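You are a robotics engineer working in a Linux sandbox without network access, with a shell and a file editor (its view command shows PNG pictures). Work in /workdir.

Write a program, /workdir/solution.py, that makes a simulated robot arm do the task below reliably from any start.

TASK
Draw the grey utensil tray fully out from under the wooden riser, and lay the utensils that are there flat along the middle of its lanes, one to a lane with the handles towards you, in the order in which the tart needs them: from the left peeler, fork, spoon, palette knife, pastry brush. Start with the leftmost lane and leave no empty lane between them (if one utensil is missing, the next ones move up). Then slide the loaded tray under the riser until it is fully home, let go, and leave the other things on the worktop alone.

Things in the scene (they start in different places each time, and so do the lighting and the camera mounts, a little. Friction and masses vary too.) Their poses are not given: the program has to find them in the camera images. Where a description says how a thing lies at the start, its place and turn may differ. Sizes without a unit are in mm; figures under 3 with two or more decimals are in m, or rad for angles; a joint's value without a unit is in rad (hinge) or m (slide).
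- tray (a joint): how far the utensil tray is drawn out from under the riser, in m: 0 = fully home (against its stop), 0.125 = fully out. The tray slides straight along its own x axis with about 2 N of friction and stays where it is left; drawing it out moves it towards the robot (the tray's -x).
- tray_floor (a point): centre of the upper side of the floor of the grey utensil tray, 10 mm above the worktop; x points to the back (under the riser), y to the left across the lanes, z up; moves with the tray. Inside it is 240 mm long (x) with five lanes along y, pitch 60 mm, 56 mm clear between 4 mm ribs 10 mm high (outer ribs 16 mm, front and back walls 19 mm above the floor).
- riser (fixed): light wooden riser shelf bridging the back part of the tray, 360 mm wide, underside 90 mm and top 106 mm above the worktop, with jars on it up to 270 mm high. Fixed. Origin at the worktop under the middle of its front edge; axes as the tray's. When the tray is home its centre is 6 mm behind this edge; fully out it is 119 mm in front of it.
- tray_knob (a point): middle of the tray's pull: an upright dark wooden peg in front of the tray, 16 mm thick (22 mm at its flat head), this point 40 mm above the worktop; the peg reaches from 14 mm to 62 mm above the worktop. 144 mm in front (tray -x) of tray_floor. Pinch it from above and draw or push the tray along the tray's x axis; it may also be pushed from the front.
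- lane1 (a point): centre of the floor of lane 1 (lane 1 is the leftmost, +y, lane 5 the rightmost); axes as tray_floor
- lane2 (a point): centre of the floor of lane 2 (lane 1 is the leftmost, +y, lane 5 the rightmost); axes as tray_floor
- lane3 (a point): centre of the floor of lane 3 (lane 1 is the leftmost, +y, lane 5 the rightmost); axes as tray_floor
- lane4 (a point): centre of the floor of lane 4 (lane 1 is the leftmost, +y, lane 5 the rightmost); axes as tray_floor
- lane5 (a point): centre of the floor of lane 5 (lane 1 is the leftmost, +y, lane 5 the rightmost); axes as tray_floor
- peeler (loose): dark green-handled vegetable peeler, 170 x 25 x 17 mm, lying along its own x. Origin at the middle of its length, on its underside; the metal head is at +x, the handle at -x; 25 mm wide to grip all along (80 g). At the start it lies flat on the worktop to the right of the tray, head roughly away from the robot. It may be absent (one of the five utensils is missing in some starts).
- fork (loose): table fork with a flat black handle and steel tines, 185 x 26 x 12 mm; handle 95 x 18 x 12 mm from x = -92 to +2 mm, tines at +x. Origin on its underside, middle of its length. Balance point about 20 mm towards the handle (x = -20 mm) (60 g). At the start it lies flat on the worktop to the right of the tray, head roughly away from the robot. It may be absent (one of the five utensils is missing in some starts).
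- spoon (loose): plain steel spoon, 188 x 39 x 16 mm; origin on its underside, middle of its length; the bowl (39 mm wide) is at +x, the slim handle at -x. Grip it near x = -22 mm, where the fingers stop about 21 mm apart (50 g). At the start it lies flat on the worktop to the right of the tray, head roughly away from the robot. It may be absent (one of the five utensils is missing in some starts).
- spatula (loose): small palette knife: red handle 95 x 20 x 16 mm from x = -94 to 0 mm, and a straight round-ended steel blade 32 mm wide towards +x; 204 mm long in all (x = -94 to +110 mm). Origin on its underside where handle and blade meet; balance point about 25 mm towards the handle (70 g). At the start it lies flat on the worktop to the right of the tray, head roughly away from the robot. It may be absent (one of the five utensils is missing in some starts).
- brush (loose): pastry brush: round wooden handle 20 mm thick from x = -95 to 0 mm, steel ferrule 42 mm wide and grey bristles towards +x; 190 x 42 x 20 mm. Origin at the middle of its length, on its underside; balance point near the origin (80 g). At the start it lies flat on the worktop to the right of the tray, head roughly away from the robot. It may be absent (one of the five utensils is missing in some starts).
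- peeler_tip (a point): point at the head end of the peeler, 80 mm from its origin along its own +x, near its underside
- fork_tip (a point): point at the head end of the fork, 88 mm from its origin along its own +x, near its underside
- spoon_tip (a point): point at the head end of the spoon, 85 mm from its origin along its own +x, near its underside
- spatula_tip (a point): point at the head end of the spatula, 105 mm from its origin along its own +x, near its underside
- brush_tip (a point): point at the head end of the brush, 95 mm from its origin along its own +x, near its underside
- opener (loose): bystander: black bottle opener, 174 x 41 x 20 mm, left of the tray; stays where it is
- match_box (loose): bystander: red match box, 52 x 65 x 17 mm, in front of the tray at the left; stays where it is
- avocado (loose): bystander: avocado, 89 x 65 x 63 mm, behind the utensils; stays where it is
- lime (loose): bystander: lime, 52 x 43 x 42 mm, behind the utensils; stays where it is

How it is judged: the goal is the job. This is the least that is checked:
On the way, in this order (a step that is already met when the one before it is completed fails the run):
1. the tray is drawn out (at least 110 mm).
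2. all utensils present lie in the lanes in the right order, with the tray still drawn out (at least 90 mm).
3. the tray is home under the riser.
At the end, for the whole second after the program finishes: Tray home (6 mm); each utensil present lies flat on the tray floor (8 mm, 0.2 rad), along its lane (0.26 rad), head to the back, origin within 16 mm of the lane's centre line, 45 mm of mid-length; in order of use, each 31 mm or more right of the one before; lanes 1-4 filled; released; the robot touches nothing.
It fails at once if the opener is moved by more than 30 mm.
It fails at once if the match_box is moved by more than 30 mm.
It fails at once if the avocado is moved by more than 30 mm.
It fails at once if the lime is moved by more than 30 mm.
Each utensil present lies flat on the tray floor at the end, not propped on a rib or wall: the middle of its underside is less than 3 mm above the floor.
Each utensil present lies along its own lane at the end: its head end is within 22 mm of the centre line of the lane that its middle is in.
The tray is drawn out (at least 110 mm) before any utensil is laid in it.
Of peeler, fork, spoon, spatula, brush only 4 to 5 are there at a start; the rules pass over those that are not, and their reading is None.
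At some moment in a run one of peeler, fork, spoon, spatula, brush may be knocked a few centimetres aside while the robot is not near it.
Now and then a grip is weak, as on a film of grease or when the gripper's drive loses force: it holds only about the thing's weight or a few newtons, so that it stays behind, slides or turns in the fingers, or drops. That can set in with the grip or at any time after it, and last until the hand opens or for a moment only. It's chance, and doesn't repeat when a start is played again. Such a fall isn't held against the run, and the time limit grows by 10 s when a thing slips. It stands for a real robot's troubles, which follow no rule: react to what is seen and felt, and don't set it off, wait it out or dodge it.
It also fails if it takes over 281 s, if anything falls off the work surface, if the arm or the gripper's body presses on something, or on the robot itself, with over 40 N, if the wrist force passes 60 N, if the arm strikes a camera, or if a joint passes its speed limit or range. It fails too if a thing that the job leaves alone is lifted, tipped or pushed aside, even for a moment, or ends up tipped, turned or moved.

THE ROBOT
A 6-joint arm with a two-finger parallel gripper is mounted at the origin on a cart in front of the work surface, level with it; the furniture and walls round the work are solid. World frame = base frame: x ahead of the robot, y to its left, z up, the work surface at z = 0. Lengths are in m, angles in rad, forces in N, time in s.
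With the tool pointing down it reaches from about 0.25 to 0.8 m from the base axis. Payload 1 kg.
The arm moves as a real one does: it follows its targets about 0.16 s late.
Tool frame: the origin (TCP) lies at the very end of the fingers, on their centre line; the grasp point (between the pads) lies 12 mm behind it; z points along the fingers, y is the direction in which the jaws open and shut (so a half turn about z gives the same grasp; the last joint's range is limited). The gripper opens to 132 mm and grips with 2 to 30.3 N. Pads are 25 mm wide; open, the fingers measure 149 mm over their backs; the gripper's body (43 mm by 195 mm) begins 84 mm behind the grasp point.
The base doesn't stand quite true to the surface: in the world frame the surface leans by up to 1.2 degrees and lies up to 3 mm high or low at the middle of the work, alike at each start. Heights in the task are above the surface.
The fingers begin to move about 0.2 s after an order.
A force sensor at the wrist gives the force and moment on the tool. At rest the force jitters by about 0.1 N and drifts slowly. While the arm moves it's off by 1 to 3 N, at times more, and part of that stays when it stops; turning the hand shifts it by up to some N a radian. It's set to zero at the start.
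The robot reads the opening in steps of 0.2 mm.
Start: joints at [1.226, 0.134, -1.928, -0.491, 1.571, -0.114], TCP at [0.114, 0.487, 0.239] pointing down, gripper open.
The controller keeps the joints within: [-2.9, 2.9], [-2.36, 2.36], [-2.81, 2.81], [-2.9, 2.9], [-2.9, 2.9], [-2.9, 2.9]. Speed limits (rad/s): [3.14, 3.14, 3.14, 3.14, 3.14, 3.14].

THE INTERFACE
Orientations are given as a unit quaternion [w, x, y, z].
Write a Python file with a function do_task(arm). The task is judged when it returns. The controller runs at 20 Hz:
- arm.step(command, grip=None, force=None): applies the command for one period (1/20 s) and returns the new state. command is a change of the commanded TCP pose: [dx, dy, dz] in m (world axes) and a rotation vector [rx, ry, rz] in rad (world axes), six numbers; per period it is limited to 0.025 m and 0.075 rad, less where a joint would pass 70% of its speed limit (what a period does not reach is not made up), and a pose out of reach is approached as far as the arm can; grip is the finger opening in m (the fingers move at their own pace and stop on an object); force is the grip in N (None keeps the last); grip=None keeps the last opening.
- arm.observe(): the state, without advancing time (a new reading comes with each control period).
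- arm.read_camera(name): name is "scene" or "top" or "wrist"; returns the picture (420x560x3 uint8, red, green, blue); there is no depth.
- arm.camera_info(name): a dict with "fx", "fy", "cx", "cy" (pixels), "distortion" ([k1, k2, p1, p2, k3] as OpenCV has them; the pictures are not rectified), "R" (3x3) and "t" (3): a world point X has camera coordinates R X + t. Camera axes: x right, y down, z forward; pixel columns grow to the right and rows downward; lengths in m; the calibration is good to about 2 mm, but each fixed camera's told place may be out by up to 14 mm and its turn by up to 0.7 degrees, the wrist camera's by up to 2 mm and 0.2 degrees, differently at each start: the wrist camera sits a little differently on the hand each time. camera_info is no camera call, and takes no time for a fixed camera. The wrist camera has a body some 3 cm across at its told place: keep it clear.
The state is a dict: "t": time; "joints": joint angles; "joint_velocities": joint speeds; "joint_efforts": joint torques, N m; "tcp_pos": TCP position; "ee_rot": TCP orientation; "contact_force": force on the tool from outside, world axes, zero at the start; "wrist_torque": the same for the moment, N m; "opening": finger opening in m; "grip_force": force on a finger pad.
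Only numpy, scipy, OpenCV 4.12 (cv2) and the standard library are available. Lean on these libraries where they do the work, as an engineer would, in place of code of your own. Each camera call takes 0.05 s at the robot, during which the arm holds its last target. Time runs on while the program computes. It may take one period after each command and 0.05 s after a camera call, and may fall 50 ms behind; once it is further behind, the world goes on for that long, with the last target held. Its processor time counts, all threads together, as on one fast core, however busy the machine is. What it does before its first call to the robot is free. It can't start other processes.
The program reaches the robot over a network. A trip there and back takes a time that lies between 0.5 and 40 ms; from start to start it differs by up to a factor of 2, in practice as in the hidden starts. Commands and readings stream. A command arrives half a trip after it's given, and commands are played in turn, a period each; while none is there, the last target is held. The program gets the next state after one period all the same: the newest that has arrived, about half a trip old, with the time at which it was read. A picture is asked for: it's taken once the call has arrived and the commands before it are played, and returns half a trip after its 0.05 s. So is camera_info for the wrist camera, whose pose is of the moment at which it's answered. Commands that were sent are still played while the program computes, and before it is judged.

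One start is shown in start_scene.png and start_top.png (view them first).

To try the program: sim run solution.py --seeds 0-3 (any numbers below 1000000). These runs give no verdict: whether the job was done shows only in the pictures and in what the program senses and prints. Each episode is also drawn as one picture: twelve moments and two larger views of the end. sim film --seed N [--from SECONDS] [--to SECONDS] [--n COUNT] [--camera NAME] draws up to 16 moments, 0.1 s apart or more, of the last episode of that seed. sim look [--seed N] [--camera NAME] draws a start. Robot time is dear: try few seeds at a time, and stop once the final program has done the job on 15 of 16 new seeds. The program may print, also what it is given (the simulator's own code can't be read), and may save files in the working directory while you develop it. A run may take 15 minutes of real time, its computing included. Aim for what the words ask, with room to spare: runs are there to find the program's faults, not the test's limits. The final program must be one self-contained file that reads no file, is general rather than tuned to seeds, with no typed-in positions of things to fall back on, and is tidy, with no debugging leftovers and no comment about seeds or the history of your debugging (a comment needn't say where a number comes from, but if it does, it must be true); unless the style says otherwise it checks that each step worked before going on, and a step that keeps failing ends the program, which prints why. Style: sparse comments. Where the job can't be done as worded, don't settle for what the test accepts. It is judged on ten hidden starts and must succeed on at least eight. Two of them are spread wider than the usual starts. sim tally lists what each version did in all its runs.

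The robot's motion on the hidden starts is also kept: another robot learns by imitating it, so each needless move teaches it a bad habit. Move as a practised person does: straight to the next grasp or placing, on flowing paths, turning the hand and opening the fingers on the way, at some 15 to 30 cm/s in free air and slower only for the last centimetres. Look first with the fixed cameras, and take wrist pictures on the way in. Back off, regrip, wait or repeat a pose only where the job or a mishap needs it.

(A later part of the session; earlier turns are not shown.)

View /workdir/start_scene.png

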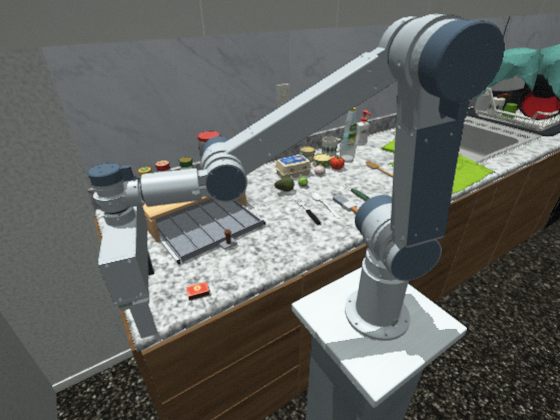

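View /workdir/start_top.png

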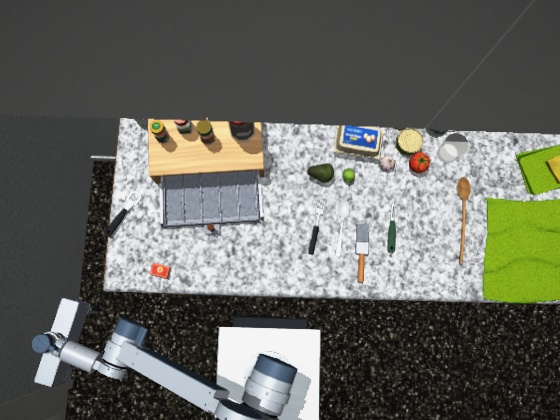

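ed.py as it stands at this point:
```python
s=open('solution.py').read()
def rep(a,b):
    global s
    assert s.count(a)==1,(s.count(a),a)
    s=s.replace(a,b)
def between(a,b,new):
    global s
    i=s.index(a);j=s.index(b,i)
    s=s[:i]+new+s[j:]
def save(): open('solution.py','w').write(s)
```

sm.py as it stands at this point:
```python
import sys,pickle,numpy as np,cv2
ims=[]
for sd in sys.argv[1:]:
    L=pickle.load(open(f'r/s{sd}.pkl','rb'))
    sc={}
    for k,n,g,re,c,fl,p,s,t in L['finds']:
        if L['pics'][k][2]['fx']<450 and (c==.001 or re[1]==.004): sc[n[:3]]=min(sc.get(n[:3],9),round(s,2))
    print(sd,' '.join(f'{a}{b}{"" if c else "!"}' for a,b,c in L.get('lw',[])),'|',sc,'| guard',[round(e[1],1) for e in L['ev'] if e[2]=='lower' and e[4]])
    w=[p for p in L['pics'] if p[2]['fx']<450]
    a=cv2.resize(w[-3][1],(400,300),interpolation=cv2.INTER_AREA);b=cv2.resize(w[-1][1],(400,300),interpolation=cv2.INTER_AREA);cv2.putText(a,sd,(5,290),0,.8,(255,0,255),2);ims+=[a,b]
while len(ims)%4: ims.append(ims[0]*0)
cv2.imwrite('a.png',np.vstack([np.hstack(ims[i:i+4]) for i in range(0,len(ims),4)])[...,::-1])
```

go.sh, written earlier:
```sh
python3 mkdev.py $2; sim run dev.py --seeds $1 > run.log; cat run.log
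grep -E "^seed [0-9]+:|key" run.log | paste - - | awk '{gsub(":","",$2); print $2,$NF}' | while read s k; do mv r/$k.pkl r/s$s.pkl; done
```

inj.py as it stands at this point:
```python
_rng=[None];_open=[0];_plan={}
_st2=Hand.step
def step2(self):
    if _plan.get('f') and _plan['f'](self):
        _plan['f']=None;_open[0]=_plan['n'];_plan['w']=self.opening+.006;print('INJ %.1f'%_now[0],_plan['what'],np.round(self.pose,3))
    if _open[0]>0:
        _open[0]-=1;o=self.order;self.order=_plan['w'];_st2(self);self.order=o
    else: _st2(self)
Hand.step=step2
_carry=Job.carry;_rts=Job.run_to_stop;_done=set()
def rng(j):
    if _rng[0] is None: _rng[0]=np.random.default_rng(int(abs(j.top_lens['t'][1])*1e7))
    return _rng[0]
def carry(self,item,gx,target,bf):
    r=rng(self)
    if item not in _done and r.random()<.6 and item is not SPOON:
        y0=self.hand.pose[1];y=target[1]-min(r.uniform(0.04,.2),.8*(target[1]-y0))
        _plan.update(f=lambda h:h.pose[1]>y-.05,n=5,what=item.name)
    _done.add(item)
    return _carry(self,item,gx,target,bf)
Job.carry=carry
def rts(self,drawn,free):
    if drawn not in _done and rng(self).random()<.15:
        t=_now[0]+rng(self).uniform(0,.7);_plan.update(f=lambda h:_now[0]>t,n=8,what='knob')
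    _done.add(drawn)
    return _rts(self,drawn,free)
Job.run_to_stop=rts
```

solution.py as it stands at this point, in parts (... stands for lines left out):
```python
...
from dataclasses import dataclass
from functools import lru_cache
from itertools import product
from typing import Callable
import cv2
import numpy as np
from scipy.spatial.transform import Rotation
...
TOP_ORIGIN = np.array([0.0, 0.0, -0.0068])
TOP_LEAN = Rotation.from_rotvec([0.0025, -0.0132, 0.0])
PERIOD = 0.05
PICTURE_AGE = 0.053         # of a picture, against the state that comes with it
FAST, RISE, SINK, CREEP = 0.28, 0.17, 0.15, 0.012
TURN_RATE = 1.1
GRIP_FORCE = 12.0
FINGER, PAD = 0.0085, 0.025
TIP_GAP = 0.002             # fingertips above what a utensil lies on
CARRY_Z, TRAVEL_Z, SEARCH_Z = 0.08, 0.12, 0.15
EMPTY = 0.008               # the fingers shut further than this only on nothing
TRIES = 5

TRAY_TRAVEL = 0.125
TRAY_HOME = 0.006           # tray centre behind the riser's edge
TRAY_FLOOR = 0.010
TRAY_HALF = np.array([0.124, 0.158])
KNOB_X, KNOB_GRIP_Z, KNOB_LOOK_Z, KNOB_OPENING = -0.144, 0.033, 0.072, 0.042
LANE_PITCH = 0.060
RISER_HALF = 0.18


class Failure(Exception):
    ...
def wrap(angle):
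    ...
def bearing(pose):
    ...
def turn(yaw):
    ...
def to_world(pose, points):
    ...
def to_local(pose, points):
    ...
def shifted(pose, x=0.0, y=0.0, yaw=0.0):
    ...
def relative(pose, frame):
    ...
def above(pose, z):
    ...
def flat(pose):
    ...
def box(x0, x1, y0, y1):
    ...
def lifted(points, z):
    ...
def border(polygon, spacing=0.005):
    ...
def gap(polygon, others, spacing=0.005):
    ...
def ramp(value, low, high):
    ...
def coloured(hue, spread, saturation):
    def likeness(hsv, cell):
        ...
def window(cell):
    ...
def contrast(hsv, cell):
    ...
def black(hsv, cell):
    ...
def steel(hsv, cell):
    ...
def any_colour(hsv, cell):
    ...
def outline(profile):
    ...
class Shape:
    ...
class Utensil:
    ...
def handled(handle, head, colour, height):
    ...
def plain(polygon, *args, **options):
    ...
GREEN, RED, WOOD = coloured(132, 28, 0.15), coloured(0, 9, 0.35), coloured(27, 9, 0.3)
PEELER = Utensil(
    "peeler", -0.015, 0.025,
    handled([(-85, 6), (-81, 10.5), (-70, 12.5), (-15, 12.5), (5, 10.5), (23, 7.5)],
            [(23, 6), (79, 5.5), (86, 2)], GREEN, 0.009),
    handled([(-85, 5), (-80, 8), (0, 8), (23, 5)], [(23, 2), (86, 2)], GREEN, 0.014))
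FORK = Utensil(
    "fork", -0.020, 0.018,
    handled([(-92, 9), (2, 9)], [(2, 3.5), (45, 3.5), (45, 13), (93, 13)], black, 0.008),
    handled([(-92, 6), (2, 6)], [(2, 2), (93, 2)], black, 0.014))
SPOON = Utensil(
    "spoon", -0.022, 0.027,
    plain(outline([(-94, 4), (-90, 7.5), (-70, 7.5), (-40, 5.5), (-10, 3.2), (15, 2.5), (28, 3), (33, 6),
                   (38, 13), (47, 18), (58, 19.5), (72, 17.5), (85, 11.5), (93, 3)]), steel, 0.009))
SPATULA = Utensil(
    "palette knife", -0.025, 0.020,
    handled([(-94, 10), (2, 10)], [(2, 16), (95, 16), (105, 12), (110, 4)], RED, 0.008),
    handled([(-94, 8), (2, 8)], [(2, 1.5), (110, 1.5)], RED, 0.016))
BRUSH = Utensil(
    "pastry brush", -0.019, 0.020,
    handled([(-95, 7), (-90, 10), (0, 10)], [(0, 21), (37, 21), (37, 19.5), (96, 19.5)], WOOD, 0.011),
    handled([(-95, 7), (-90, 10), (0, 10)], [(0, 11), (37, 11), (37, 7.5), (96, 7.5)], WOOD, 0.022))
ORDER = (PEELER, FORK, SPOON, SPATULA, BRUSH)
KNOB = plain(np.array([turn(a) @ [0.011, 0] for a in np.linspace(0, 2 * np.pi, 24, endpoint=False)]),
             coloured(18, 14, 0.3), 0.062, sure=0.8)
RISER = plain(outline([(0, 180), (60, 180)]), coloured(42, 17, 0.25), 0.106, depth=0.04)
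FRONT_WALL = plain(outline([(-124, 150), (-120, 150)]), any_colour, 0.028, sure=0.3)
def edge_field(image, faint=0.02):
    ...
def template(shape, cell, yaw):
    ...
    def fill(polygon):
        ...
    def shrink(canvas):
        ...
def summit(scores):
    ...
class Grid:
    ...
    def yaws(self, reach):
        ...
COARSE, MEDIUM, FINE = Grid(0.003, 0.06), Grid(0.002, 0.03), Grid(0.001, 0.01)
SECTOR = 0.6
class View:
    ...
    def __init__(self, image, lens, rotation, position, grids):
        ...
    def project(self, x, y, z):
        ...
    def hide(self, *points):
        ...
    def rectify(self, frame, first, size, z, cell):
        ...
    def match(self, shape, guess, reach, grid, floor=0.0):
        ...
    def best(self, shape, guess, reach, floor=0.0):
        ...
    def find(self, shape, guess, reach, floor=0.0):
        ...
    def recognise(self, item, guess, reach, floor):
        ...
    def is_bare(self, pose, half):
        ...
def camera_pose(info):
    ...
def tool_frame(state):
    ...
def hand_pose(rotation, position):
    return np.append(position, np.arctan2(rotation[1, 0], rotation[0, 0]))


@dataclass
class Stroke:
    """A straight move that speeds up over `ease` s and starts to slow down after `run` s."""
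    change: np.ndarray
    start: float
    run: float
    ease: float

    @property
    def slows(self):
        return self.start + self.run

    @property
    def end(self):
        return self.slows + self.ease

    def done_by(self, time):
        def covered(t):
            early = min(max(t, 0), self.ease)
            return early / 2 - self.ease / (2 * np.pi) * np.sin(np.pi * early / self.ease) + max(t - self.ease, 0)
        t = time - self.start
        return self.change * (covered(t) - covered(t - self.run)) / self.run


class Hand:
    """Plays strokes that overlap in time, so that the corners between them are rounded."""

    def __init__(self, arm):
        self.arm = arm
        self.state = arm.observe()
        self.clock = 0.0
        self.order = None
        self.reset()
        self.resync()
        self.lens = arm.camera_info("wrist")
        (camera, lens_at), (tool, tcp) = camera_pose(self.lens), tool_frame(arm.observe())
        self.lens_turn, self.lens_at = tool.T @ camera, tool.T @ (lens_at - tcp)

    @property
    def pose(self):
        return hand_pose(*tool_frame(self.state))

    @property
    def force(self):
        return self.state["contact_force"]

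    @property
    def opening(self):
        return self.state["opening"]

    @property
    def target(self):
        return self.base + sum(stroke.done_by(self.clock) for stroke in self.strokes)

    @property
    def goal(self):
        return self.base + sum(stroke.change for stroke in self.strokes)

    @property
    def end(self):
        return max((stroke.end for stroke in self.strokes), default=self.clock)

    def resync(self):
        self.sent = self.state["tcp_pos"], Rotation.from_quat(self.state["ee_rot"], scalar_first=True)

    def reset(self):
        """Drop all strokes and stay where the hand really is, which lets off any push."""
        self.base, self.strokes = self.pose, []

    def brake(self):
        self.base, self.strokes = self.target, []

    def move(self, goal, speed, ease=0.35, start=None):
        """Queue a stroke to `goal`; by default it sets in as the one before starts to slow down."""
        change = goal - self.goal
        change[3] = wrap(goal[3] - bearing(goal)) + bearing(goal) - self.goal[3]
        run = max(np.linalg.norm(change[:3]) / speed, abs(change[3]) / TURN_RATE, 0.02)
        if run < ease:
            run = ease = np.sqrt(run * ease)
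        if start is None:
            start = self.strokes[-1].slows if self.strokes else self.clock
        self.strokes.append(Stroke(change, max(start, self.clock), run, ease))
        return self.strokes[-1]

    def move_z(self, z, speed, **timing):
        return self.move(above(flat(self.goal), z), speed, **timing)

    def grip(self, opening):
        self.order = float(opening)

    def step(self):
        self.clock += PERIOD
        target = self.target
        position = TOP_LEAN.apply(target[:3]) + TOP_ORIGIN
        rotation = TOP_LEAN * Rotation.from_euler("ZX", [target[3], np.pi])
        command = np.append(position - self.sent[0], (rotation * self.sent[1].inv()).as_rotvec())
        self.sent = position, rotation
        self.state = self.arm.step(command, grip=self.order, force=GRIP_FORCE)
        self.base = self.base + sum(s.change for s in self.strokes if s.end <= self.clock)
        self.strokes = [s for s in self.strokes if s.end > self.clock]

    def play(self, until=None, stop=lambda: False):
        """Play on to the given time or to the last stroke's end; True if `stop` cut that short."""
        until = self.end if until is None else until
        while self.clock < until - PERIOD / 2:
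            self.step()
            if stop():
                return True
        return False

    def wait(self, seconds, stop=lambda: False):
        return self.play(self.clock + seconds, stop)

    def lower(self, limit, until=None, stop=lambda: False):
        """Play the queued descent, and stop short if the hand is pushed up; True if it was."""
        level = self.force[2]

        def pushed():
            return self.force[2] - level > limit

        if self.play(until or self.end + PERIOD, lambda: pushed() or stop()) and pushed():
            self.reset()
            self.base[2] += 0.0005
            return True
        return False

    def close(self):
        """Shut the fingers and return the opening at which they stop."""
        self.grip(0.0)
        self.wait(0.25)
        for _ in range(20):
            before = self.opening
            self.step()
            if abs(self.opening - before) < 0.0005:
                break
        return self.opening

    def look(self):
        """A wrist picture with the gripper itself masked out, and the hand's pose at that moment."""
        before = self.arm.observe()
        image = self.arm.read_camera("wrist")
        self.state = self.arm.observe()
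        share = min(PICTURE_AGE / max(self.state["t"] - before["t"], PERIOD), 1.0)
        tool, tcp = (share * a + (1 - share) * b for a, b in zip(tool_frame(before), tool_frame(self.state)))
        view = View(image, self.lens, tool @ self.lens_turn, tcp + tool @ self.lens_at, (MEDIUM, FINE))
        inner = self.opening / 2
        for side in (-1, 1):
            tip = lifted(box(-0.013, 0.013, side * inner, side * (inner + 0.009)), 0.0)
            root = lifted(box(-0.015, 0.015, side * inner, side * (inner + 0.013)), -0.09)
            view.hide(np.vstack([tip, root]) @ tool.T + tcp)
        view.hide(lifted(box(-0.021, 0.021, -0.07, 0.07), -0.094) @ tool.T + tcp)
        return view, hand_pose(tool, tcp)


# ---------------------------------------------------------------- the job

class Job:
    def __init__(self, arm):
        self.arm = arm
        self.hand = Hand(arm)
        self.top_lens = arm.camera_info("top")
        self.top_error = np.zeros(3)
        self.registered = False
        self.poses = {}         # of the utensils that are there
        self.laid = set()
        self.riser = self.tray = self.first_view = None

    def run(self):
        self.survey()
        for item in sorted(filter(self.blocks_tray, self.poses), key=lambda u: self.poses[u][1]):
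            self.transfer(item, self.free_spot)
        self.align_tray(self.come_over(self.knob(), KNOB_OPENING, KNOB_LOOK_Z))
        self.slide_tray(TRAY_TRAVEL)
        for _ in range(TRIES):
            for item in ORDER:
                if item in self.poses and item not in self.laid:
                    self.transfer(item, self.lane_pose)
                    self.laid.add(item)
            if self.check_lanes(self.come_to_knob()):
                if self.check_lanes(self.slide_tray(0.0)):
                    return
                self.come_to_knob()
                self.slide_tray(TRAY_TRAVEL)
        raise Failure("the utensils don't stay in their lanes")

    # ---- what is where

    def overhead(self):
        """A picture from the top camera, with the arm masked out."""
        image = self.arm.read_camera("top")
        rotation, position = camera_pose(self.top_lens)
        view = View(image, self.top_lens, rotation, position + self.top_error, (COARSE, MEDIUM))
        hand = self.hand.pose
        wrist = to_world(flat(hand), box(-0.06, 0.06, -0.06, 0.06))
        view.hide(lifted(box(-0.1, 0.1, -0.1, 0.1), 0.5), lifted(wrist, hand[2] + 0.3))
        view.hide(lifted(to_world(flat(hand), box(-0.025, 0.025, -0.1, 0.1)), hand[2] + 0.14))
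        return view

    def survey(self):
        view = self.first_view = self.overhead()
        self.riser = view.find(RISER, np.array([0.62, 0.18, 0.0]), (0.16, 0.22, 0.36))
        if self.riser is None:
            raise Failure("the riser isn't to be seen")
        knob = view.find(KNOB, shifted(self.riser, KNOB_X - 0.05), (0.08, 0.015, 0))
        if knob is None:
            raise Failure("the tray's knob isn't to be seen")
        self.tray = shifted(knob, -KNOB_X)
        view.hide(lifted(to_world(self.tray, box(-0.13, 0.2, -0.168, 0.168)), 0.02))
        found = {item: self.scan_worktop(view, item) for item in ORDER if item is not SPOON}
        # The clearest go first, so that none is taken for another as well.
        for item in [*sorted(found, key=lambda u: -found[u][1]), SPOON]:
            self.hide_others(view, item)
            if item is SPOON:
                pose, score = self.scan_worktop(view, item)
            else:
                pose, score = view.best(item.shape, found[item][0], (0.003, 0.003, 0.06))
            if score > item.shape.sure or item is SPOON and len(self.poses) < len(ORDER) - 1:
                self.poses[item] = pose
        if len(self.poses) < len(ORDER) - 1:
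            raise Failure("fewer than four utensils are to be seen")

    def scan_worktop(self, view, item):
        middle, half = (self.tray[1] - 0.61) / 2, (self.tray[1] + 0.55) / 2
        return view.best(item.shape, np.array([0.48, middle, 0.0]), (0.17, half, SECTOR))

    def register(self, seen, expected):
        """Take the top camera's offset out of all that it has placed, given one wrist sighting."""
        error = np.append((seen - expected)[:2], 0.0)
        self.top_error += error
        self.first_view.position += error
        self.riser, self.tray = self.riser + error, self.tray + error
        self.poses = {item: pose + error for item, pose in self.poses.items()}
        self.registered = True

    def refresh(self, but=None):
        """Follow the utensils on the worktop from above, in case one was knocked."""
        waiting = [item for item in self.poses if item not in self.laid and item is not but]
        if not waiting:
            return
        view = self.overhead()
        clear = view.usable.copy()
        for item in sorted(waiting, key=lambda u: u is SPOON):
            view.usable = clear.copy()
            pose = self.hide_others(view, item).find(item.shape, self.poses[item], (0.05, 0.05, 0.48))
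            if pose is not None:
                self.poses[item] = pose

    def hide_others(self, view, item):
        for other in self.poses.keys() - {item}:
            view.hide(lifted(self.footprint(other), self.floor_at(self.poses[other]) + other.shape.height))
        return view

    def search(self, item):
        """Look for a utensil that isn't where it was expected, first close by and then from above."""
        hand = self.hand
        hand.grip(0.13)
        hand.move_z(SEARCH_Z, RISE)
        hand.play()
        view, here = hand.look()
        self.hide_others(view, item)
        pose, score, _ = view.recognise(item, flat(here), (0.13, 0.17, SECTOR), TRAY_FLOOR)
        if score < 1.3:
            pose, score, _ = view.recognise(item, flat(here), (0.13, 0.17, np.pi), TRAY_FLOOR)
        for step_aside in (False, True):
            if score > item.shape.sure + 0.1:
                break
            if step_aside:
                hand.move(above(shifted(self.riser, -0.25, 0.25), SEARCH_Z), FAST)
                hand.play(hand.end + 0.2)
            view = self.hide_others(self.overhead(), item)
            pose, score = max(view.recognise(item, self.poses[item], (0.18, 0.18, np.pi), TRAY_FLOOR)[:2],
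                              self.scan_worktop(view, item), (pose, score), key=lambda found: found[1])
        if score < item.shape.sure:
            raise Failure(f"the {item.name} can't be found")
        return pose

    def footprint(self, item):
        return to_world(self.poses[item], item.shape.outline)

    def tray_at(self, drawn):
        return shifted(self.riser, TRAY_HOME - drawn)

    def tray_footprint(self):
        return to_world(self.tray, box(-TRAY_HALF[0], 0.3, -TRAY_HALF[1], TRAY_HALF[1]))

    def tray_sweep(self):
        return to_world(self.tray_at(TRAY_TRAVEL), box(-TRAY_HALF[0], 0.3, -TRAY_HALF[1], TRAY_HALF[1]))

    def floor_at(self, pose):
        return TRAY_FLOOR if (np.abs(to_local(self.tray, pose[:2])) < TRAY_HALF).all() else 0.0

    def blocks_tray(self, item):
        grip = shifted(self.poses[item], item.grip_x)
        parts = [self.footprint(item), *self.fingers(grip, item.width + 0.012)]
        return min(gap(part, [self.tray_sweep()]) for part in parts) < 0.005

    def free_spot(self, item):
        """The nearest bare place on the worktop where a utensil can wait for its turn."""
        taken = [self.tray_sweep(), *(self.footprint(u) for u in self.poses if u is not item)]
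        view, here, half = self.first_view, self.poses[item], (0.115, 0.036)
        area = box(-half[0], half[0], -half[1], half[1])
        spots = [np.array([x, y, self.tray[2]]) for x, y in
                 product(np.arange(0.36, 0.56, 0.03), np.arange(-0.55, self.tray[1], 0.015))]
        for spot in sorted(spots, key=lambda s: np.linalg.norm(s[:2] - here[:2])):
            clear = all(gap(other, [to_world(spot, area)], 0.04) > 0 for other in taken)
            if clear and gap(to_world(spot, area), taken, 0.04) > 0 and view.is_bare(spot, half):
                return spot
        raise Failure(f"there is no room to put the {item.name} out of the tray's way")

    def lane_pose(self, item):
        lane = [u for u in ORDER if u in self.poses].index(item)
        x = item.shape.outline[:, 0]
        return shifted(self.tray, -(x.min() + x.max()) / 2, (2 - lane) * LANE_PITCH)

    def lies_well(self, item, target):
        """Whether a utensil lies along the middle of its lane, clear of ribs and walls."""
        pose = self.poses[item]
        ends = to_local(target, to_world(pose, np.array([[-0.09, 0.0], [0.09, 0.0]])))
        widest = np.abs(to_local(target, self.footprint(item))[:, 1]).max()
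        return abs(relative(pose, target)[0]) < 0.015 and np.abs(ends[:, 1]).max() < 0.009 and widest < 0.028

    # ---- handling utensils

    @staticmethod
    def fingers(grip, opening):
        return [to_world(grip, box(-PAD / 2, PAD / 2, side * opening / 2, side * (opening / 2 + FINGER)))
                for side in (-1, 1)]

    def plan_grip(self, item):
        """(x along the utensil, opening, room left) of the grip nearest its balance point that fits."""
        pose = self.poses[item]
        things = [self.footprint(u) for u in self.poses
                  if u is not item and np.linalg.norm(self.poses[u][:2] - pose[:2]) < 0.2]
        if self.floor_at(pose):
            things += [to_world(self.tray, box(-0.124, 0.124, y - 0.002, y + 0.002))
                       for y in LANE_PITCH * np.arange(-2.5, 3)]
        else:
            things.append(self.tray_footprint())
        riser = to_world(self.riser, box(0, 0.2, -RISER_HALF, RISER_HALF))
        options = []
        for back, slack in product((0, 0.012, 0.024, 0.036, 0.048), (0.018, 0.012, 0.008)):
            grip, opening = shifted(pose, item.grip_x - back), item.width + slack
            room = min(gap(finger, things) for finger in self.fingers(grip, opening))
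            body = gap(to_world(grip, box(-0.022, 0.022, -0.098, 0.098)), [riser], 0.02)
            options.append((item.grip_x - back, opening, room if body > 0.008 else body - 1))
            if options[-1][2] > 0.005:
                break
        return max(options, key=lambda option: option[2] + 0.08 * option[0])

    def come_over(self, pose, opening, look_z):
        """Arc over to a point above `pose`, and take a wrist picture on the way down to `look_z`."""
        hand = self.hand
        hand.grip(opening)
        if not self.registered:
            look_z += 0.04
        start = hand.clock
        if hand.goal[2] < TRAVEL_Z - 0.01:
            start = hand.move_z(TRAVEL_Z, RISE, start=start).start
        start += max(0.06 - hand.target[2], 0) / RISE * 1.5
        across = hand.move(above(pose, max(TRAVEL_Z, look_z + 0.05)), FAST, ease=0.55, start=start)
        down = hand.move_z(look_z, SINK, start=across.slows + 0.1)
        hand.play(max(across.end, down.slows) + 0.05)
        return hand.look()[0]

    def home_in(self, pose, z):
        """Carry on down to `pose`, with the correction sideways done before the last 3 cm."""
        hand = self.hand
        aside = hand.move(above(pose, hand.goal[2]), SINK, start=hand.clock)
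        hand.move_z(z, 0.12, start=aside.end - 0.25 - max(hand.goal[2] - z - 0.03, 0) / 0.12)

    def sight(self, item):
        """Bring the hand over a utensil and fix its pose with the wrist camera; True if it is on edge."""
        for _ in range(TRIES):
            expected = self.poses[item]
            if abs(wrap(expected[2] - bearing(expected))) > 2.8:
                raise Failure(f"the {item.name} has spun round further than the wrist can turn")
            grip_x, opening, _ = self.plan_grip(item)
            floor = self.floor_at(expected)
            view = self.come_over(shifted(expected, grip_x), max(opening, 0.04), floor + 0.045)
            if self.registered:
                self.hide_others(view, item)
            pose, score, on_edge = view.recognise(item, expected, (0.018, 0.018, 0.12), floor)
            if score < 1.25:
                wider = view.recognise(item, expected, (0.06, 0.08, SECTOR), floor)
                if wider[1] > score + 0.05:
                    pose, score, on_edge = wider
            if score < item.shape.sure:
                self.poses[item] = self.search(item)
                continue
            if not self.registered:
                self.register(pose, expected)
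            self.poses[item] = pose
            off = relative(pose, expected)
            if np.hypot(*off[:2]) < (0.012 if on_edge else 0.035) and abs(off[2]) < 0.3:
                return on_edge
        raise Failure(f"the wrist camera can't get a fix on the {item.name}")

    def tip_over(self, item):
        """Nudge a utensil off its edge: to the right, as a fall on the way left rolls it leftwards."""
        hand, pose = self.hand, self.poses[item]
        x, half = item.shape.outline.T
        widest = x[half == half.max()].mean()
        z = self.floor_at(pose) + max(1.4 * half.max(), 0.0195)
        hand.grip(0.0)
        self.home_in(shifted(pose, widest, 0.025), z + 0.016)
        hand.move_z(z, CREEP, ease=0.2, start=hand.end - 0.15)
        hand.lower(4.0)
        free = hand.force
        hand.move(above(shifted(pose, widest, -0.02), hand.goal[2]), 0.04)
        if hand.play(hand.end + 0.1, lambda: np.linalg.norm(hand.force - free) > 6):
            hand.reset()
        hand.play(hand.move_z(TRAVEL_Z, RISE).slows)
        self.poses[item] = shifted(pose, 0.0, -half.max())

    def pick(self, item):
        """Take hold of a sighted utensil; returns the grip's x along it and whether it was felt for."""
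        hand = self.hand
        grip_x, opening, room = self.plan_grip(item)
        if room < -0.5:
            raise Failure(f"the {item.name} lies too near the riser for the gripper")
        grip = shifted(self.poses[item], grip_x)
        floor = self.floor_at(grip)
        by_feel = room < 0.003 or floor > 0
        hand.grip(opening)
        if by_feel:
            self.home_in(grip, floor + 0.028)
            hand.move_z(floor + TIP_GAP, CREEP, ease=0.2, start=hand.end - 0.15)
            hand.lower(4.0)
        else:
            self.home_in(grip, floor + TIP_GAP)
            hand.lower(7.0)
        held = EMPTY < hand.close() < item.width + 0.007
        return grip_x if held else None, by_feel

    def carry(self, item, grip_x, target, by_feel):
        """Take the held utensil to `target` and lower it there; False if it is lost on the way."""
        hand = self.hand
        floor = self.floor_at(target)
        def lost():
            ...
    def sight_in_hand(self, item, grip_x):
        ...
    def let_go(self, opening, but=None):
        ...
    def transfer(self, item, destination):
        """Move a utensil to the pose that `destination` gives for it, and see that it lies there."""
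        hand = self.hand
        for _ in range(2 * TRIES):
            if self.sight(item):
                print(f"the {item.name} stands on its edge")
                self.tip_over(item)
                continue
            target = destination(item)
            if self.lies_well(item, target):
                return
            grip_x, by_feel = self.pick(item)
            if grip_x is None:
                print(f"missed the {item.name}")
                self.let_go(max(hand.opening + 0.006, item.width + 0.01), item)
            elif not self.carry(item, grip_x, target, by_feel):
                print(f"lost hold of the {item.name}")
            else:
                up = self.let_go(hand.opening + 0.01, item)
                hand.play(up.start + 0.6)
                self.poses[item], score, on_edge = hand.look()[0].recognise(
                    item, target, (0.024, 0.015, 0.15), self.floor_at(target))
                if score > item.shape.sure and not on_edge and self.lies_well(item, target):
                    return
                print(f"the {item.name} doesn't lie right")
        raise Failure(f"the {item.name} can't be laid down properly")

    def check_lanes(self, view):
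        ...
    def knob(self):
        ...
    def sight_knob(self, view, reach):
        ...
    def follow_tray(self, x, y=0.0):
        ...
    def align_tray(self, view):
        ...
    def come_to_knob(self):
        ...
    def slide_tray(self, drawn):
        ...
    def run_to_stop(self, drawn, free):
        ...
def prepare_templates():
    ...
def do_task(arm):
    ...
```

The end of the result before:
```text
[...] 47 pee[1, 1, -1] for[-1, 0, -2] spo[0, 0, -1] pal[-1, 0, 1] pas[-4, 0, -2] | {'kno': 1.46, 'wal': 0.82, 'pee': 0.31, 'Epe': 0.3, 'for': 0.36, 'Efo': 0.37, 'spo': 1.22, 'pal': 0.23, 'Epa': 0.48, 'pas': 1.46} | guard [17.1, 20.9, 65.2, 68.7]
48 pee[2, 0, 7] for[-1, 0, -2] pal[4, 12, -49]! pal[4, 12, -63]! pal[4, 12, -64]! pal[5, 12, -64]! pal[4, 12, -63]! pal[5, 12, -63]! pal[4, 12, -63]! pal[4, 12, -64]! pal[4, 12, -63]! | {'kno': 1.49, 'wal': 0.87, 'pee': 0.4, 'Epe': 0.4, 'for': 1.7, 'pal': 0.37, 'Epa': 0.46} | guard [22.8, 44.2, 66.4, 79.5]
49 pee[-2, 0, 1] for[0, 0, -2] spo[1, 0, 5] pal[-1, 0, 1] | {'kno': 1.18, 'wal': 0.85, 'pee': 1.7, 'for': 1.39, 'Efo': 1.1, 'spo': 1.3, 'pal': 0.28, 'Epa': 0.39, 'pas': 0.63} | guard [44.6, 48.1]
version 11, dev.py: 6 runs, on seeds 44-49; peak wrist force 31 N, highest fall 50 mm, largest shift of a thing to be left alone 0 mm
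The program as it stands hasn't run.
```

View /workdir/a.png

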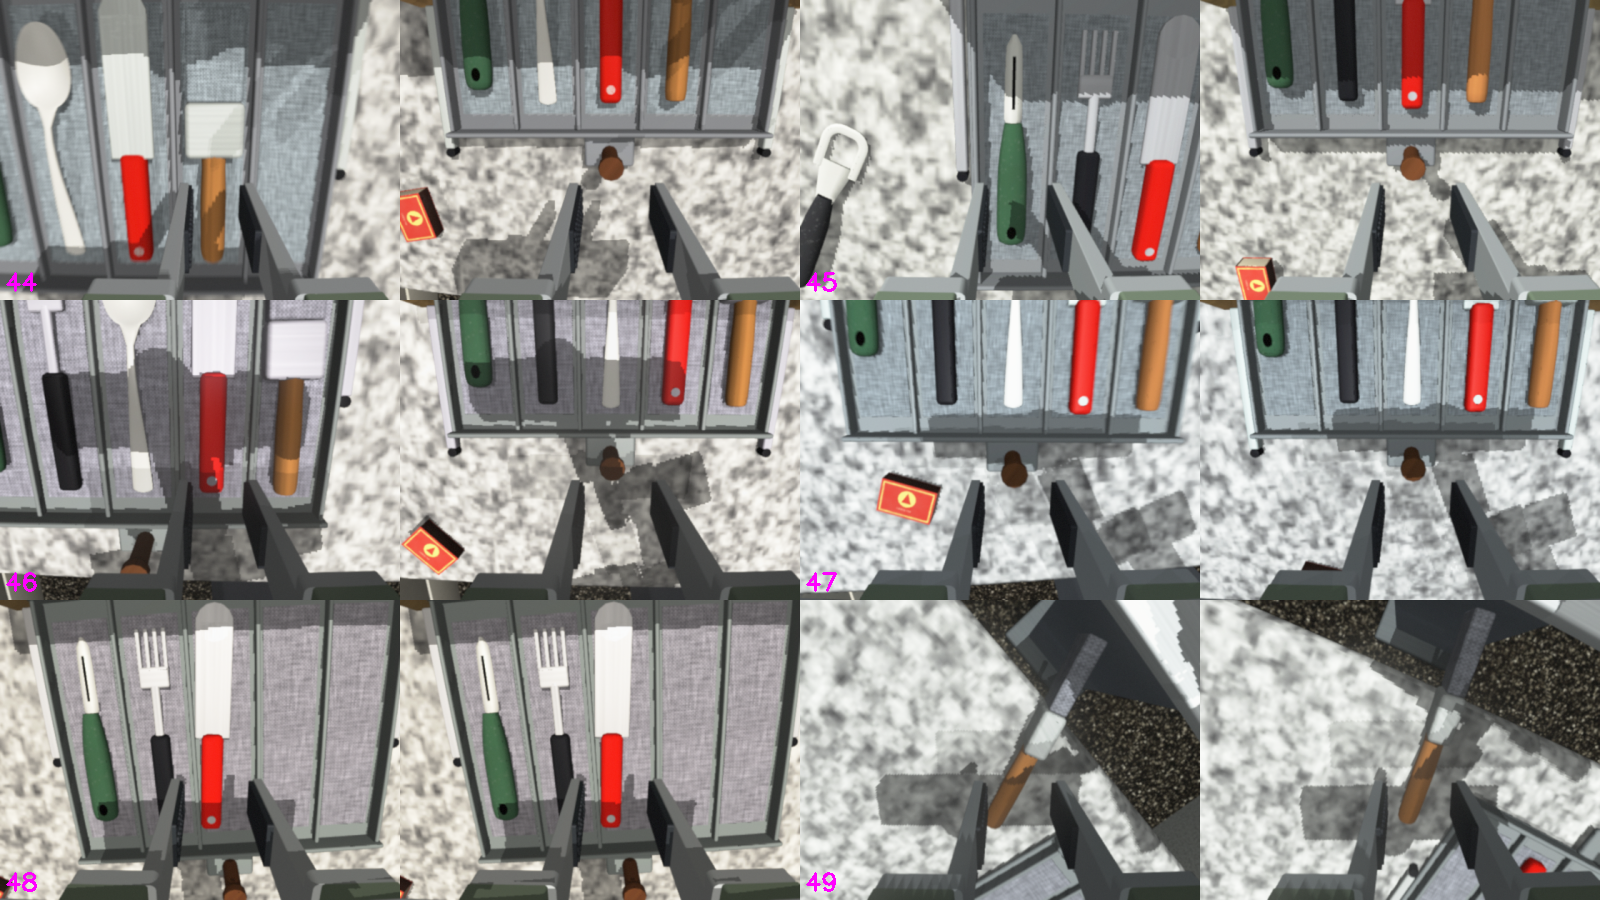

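```bash
cd /workdir; python3 - <<'E'
from ed import *
rep("TRAY_FLOOR = 0.010\n","TRAY_FLOOR, RIB_TOP = 0.010, 0.020\n")
between('    @staticmethod\n    def fingers','    def come_over','''    @staticmethod
    def jaws(grip, opening):
        """The ground that the open fingers stand on and sweep as they shut."""
        return to_world(grip, box(-PAD / 2, PAD / 2, -opening / 2 - FINGER, opening / 2 + FINGER))

    def plan_grip(self, item):
        """(x along the utensil, opening, room left) of the grip nearest its balance point that fits."""
        pose = self.poses[item]
        things = [self.footprint(u) for u in self.poses
                  if u is not item and np.linalg.norm(self.poses[u][:2] - pose[:2]) < 0.2]
        if self.floor_at(shifted(pose, item.grip_x)):
            things += [to_world(self.tray, box(-TRAY_HALF[0], TRAY_HALF[0], y - 0.002, y + 0.002))
                       for y in LANE_PITCH * np.arange(-2.5, 3)]
        else:
            things.append(self.tray_footprint())
        riser = to_world(self.riser, box(0, 0.2, -RISER_HALF, RISER_HALF))
        options = []
        for back, slack in product((0, 0.012, 0.024, 0.036, 0.048), (0.018, 0.012, 0.008)):
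            grip, opening = shifted(pose, item.grip_x - back), item.width + slack
            if gap(to_world(grip, box(-0.022, 0.022, -0.098, 0.098)), [riser], 0.02) > 0.008:
                options.append((item.grip_x - back, opening, gap(self.jaws(grip, opening), things, 0.003)))
                if options[-1][2] > 0.005:
                    break
        if not options:
            raise Failure(f"the {item.name} lies too near the riser for the gripper")
        return max(options, key=lambda option: max(option[2], 0) + 0.06 * option[0] + 0.01 * option[1])

''')
rep('''        parts = [self.footprint(item), *self.fingers(grip, item.width + 0.012)]''','''        parts = self.footprint(item), self.jaws(grip, item.width + 0.012)''')
between('    def tip_over(','    def carry(','''    def tip_over(self, item):
        """Roll a utensil off its edge: to the right, as a fall on the way left rolls it leftwards."""
        hand, pose = self.hand, self.poses[item]
        x, half = item.shape.outline.T
        widest = x[half == half.max()].mean()
        z = self.floor_at(pose) + max(0.8 * half.max(), 0.011)
        hand.grip(0.0)
        self.feel_down(shifted(pose, widest, 0.024), z + 0.018, z)
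        free = hand.force
        # A level push would only slide it; rising fingers drag its side up.
        hand.move(above(shifted(pose, widest, -0.012), hand.goal[2] + 0.03), 0.05)
        if hand.play(stop=lambda: np.linalg.norm(hand.force - free) > 8):
            hand.reset()
        hand.play(hand.move_z(TRAVEL_Z, RISE).slows)
        self.poses[item] = shifted(pose, 0.0, -half.max())

    def pick(self, item, misses):
        """Take hold of a sighted utensil; returns the grip's x along it and whether it was felt for."""
        hand = self.hand
        grip_x, opening, room = self.plan_grip(item)
        grip = shifted(self.poses[item], grip_x)
        floor = self.floor_at(grip)
        by_feel = room < 0.003 or floor > 0
        hand.grip(opening)
        if floor and (room < 0.001 or misses % 2):
            # A rib is in the fingers' way, so they take what stands out above it.
            self.feel_down(grip, floor + 0.028, RIB_TOP + 0.0005 * (misses - 1))
        elif by_feel:
            self.feel_down(grip, floor + 0.028, floor + TIP_GAP)
        else:
            self.home_in(grip, floor + TIP_GAP)
            hand.lower(7.0)
        held = EMPTY < hand.close() < item.width + 0.0035
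        return grip_x if held else None, by_feel

''')
rep('''    def sight(self, item):''','''    def feel_down(self, pose, safe_z, z):
        self.home_in(pose, safe_z)
        self.hand.move_z(z, CREEP, ease=0.2, start=self.hand.end - 0.15)
        self.hand.lower(4.0)

    def sight(self, item):''')
rep('''        for _ in range(2 * TRIES):
            if self.sight(item):
                print(f"the {item.name} stands on its edge")
''','''        misses = nudges = 0
        for _ in range(2 * TRIES):
            if self.sight(item):
                print(f"the {item.name} stands on its edge")
                nudges += 1
                if nudges > 3:
                    break
''')
rep("self.pick(item)\n","self.pick(item, misses)\n")
rep('''                print(f"missed the {item.name}")
''','''                print(f"missed the {item.name}")
                misses += 1
''')
save()
E
cat > inj2.py <<'E'
_carry=Job.carry;_done=set();_lw2=Job.lies_well
def carry(self,item,gx,target,bf):
    if item not in _done:
        sg=1 if (len(_done)+int(abs(self.top_lens['t'][1])*1e7))%2 else -1
        off={'peeler':.0145,'fork':.0155,'spoon':.012,'palette knife':.0135,'pastry brush':.010}[item.name]
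        yaw={'peeler':0,'fork':-.015,'spoon':-.07,'palette knife':-.028,'pastry brush':-.05}[item.name]
        target=shifted(target,0,sg*off,sg*yaw);bf=True
    _done.add(item)
    return _carry(self,item,gx,target,bf)
Job.carry=carry
E
bash go.sh 50 inj2.py; bash go.sh 53 inj2.py; bash go.sh 48-49 inj.py; python3 sm.py 50 53 48 49
```

View /workdir/a.png

```text
seed 50: ran (50.32 s, 1.51 s of it while the program computed)
   {'wrist_N': 26.08, 'joint_speed': 0.25}
    the peeler doesn't lie right
    missed the peeler
    missed the peeler
    missed the peeler
    missed the peeler
    missed the peeler
    missed the peeler
    missed the peeler
    missed the peeler
    lost hold of the peeler
    stopped: the peeler can't be laid down properly
1 run
seed 53: ran (93.8 s, 1.14 s of it while the program computed)
   {'wrist_N': 23.08, 'joint_speed': 0.28}
    the peeler doesn't lie right
    the fork doesn't lie right
    the spoon doesn't lie right
    the palette knife doesn't lie right
    the pastry brush doesn't lie right
1 run
seed 48: stopped at 54.45 s: the force at the wrist passed 60 N (54.45 s, 1.25 s of it while the program computed)
   {'wrist_N': 68.85, 'joint_speed': 0.27}
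    INJ 13.2 peeler [0.454 0.031 0.083 0.063]
    lost hold of the peeler
    INJ 37.8 palette knife [ 0.452  0.011  0.082 -0.003]
    lost hold of the palette knife
    INJ 51.5 pastry brush [ 0.492 -0.151  0.081 -0.088]
    lost hold of the pastry brush
seed 49: ran (68.28 s, 1.33 s of it while the program computed)
   {'wrist_N': 22.15, 'joint_speed': 0.26}
    INJ 39.6 palette knife [ 0.409 -0.01   0.081 -0.109]
    lost hold of the palette knife
    INJ 53.2 pastry brush [ 0.42  -0.032  0.08  -0.102]
    lost hold of the pastry brush
    the pastry brush stands on its edge
2 run
50 pee[2, 11, 1]! pee[3, 11, 0]! pee[3, 14, -5]! pee[2, 17, 11]! pee[1, 17, 13]! pee[1, 17, 13]! pee[1, 17, 13]! pee[1, 17, 11]! pee[1, 17, 12]! pee[1, 17, 12]! | {'kno': 1.53, 'wal': 0.84, 'pee': 1.52} | guard [14.8]
53 pee[1, -15, 8]! pee[2, -14, 7]! pee[0, 0, -5] for[3, 15, -17]! for[3, 15, -18]! for[1, 0, 1] spo[2, -11, 71]! spo[2, -11, 71]! spo[1, 0, 3] pal[-2, 13, -1]! pal[2, 13, -7]! pal[-1, 1, -5] pas[-4, -6, 112]! pas[-5, -6, 107]! pas[4, -2, 4] | {'kno': 1.5, 'wal': 0.85, 'pee': 1.6, 'for': 1.59, 'spo': 1.29, 'pal': 1.58, 'pas': 1.36, 'Epa': 1.07} | guard [14.0, 21.4, 31.4, 38.8, 48.0, 55.4, 65.2, 72.6, 79.5, 83.1, 86.3]
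48 pee[2, 0, 7] for[-1, 0, -2] pal[4, 12, -49]! pal[4, 12, -63]! pal[4, 12, -64]! pal[5, 12, -64]! pal[4, 12, -63]! pal[5, 12, -63]! pal[4, 12, -63]! pal[4, 12, -64]! pal[4, 12, -63]! | {'kno': 1.49, 'wal': 0.87, 'pee': 0.4, 'Epe': 0.4, 'for': 1.7, 'pal': 0.37, 'Epa': 0.46} | guard [22.8, 44.2, 66.4, 79.5]
49 pee[-2, 0, 1] for[0, 0, -2] spo[1, 0, 5] pal[-1, 0, 1] | {'kno': 1.18, 'wal': 0.85, 'pee': 1.7, 'for': 1.39, 'Efo': 1.1, 'spo': 1.3, 'pal': 0.28, 'Epa': 0.39, 'pas': 0.63} | guard [44.6, 48.1]
mv: cannot stat 'r/computed).pkl': No such file or directory
```

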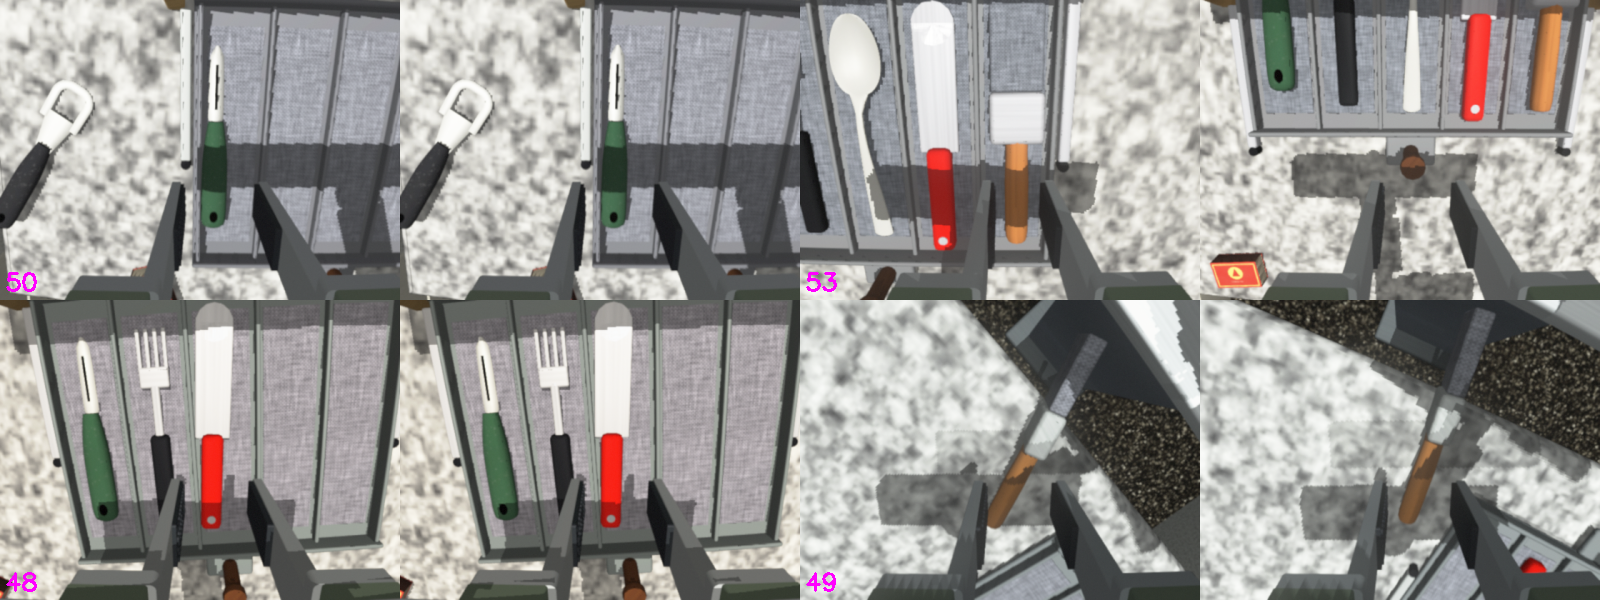

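```bash
cd /workdir; sim film --seed 48 --from 51.4 --to 54.45 --n 12 --camera wrist; grep key run.log; ls -t r | head -4
```

```text
picture: /workdir/pics/part_0_48.png
    key 95206
s95206.pkl
s53.pkl
s50.pkl
s49.pkl
```

View /workdir/pics/part_0_48.png

```bash
cd /workdir; ls -lt r | head -5; ls r; cat run.log
```

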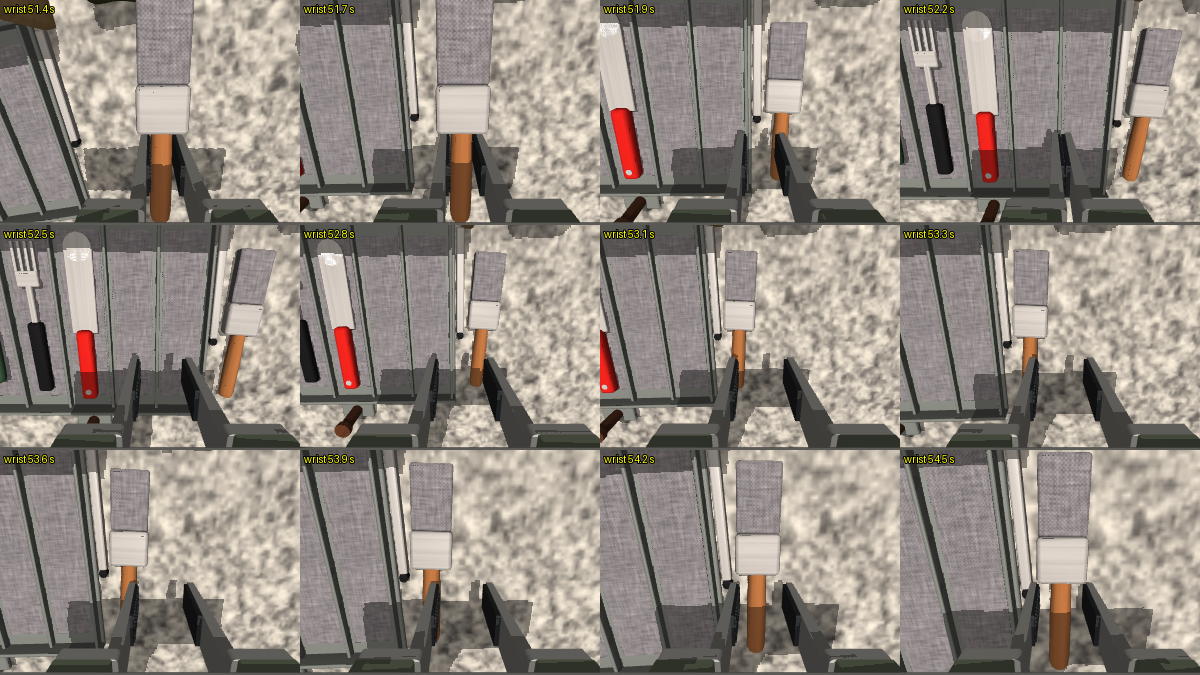

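```text
total 712180
-rw-r--r-- 1 agent agent 28843267 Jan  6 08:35 s95206.pkl
-rw-r--r-- 1 agent agent 43280566 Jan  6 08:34 s53.pkl
-rw-r--r-- 1 agent agent 24848800 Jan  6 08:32 s50.pkl
-rw-r--r-- 1 agent agent 37741098 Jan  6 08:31 s49.pkl
s0.pkl
s12.pkl
s15.pkl
s16.pkl
s24.pkl
s30.pkl
s31.pkl
s32.pkl
s33.pkl
s34.pkl
s35.pkl
s36.pkl
s37.pkl
s40.pkl
s41.pkl
s42.pkl
s43.pkl
s44.pkl
s45.pkl
s46.pkl
s47.pkl
s48.pkl
s49.pkl
s50.pkl
s53.pkl
s95206.pkl
seed 48: stopped at 54.45 s: the force at the wrist passed 60 N (54.45 s, 1.25 s of it while the program computed)
  peaks (forces smoothed over 0.04 s; joint_speed as a share of its limit): {'wrist_N': 68.85, 'joint_speed': 0.27}
  printed:
    INJ 13.2 peeler [0.454 0.031 0.083 0.063]
    lost hold of the peeler
    INJ 37.8 palette knife [ 0.452  0.011  0.082 -0.003]
    lost hold of the palette knife
    INJ 51.5 pastry brush [ 0.492 -0.151  0.081 -0.088]
    lost hold of the pastry brush
seed 49: ran (68.28 s, 1.33 s of it while the program computed)
  peaks (forces smoothed over 0.04 s; joint_speed as a share of its limit): {'wrist_N': 22.15, 'joint_speed': 0.26}
  printed:
    INJ 39.6 palette knife [ 0.409 -0.01   0.081 -0.109]
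    lost hold of the palette knife
    INJ 53.2 pastry brush [ 0.42  -0.032  0.08  -0.102]
    lost hold of the pastry brush
    the pastry brush stands on its edge
    key 95206
seed 48 drawn, picture: /workdir/pics/film_117_48.png
seed 49 drawn, picture: /workdir/pics/film_117_49.png
2 run
```

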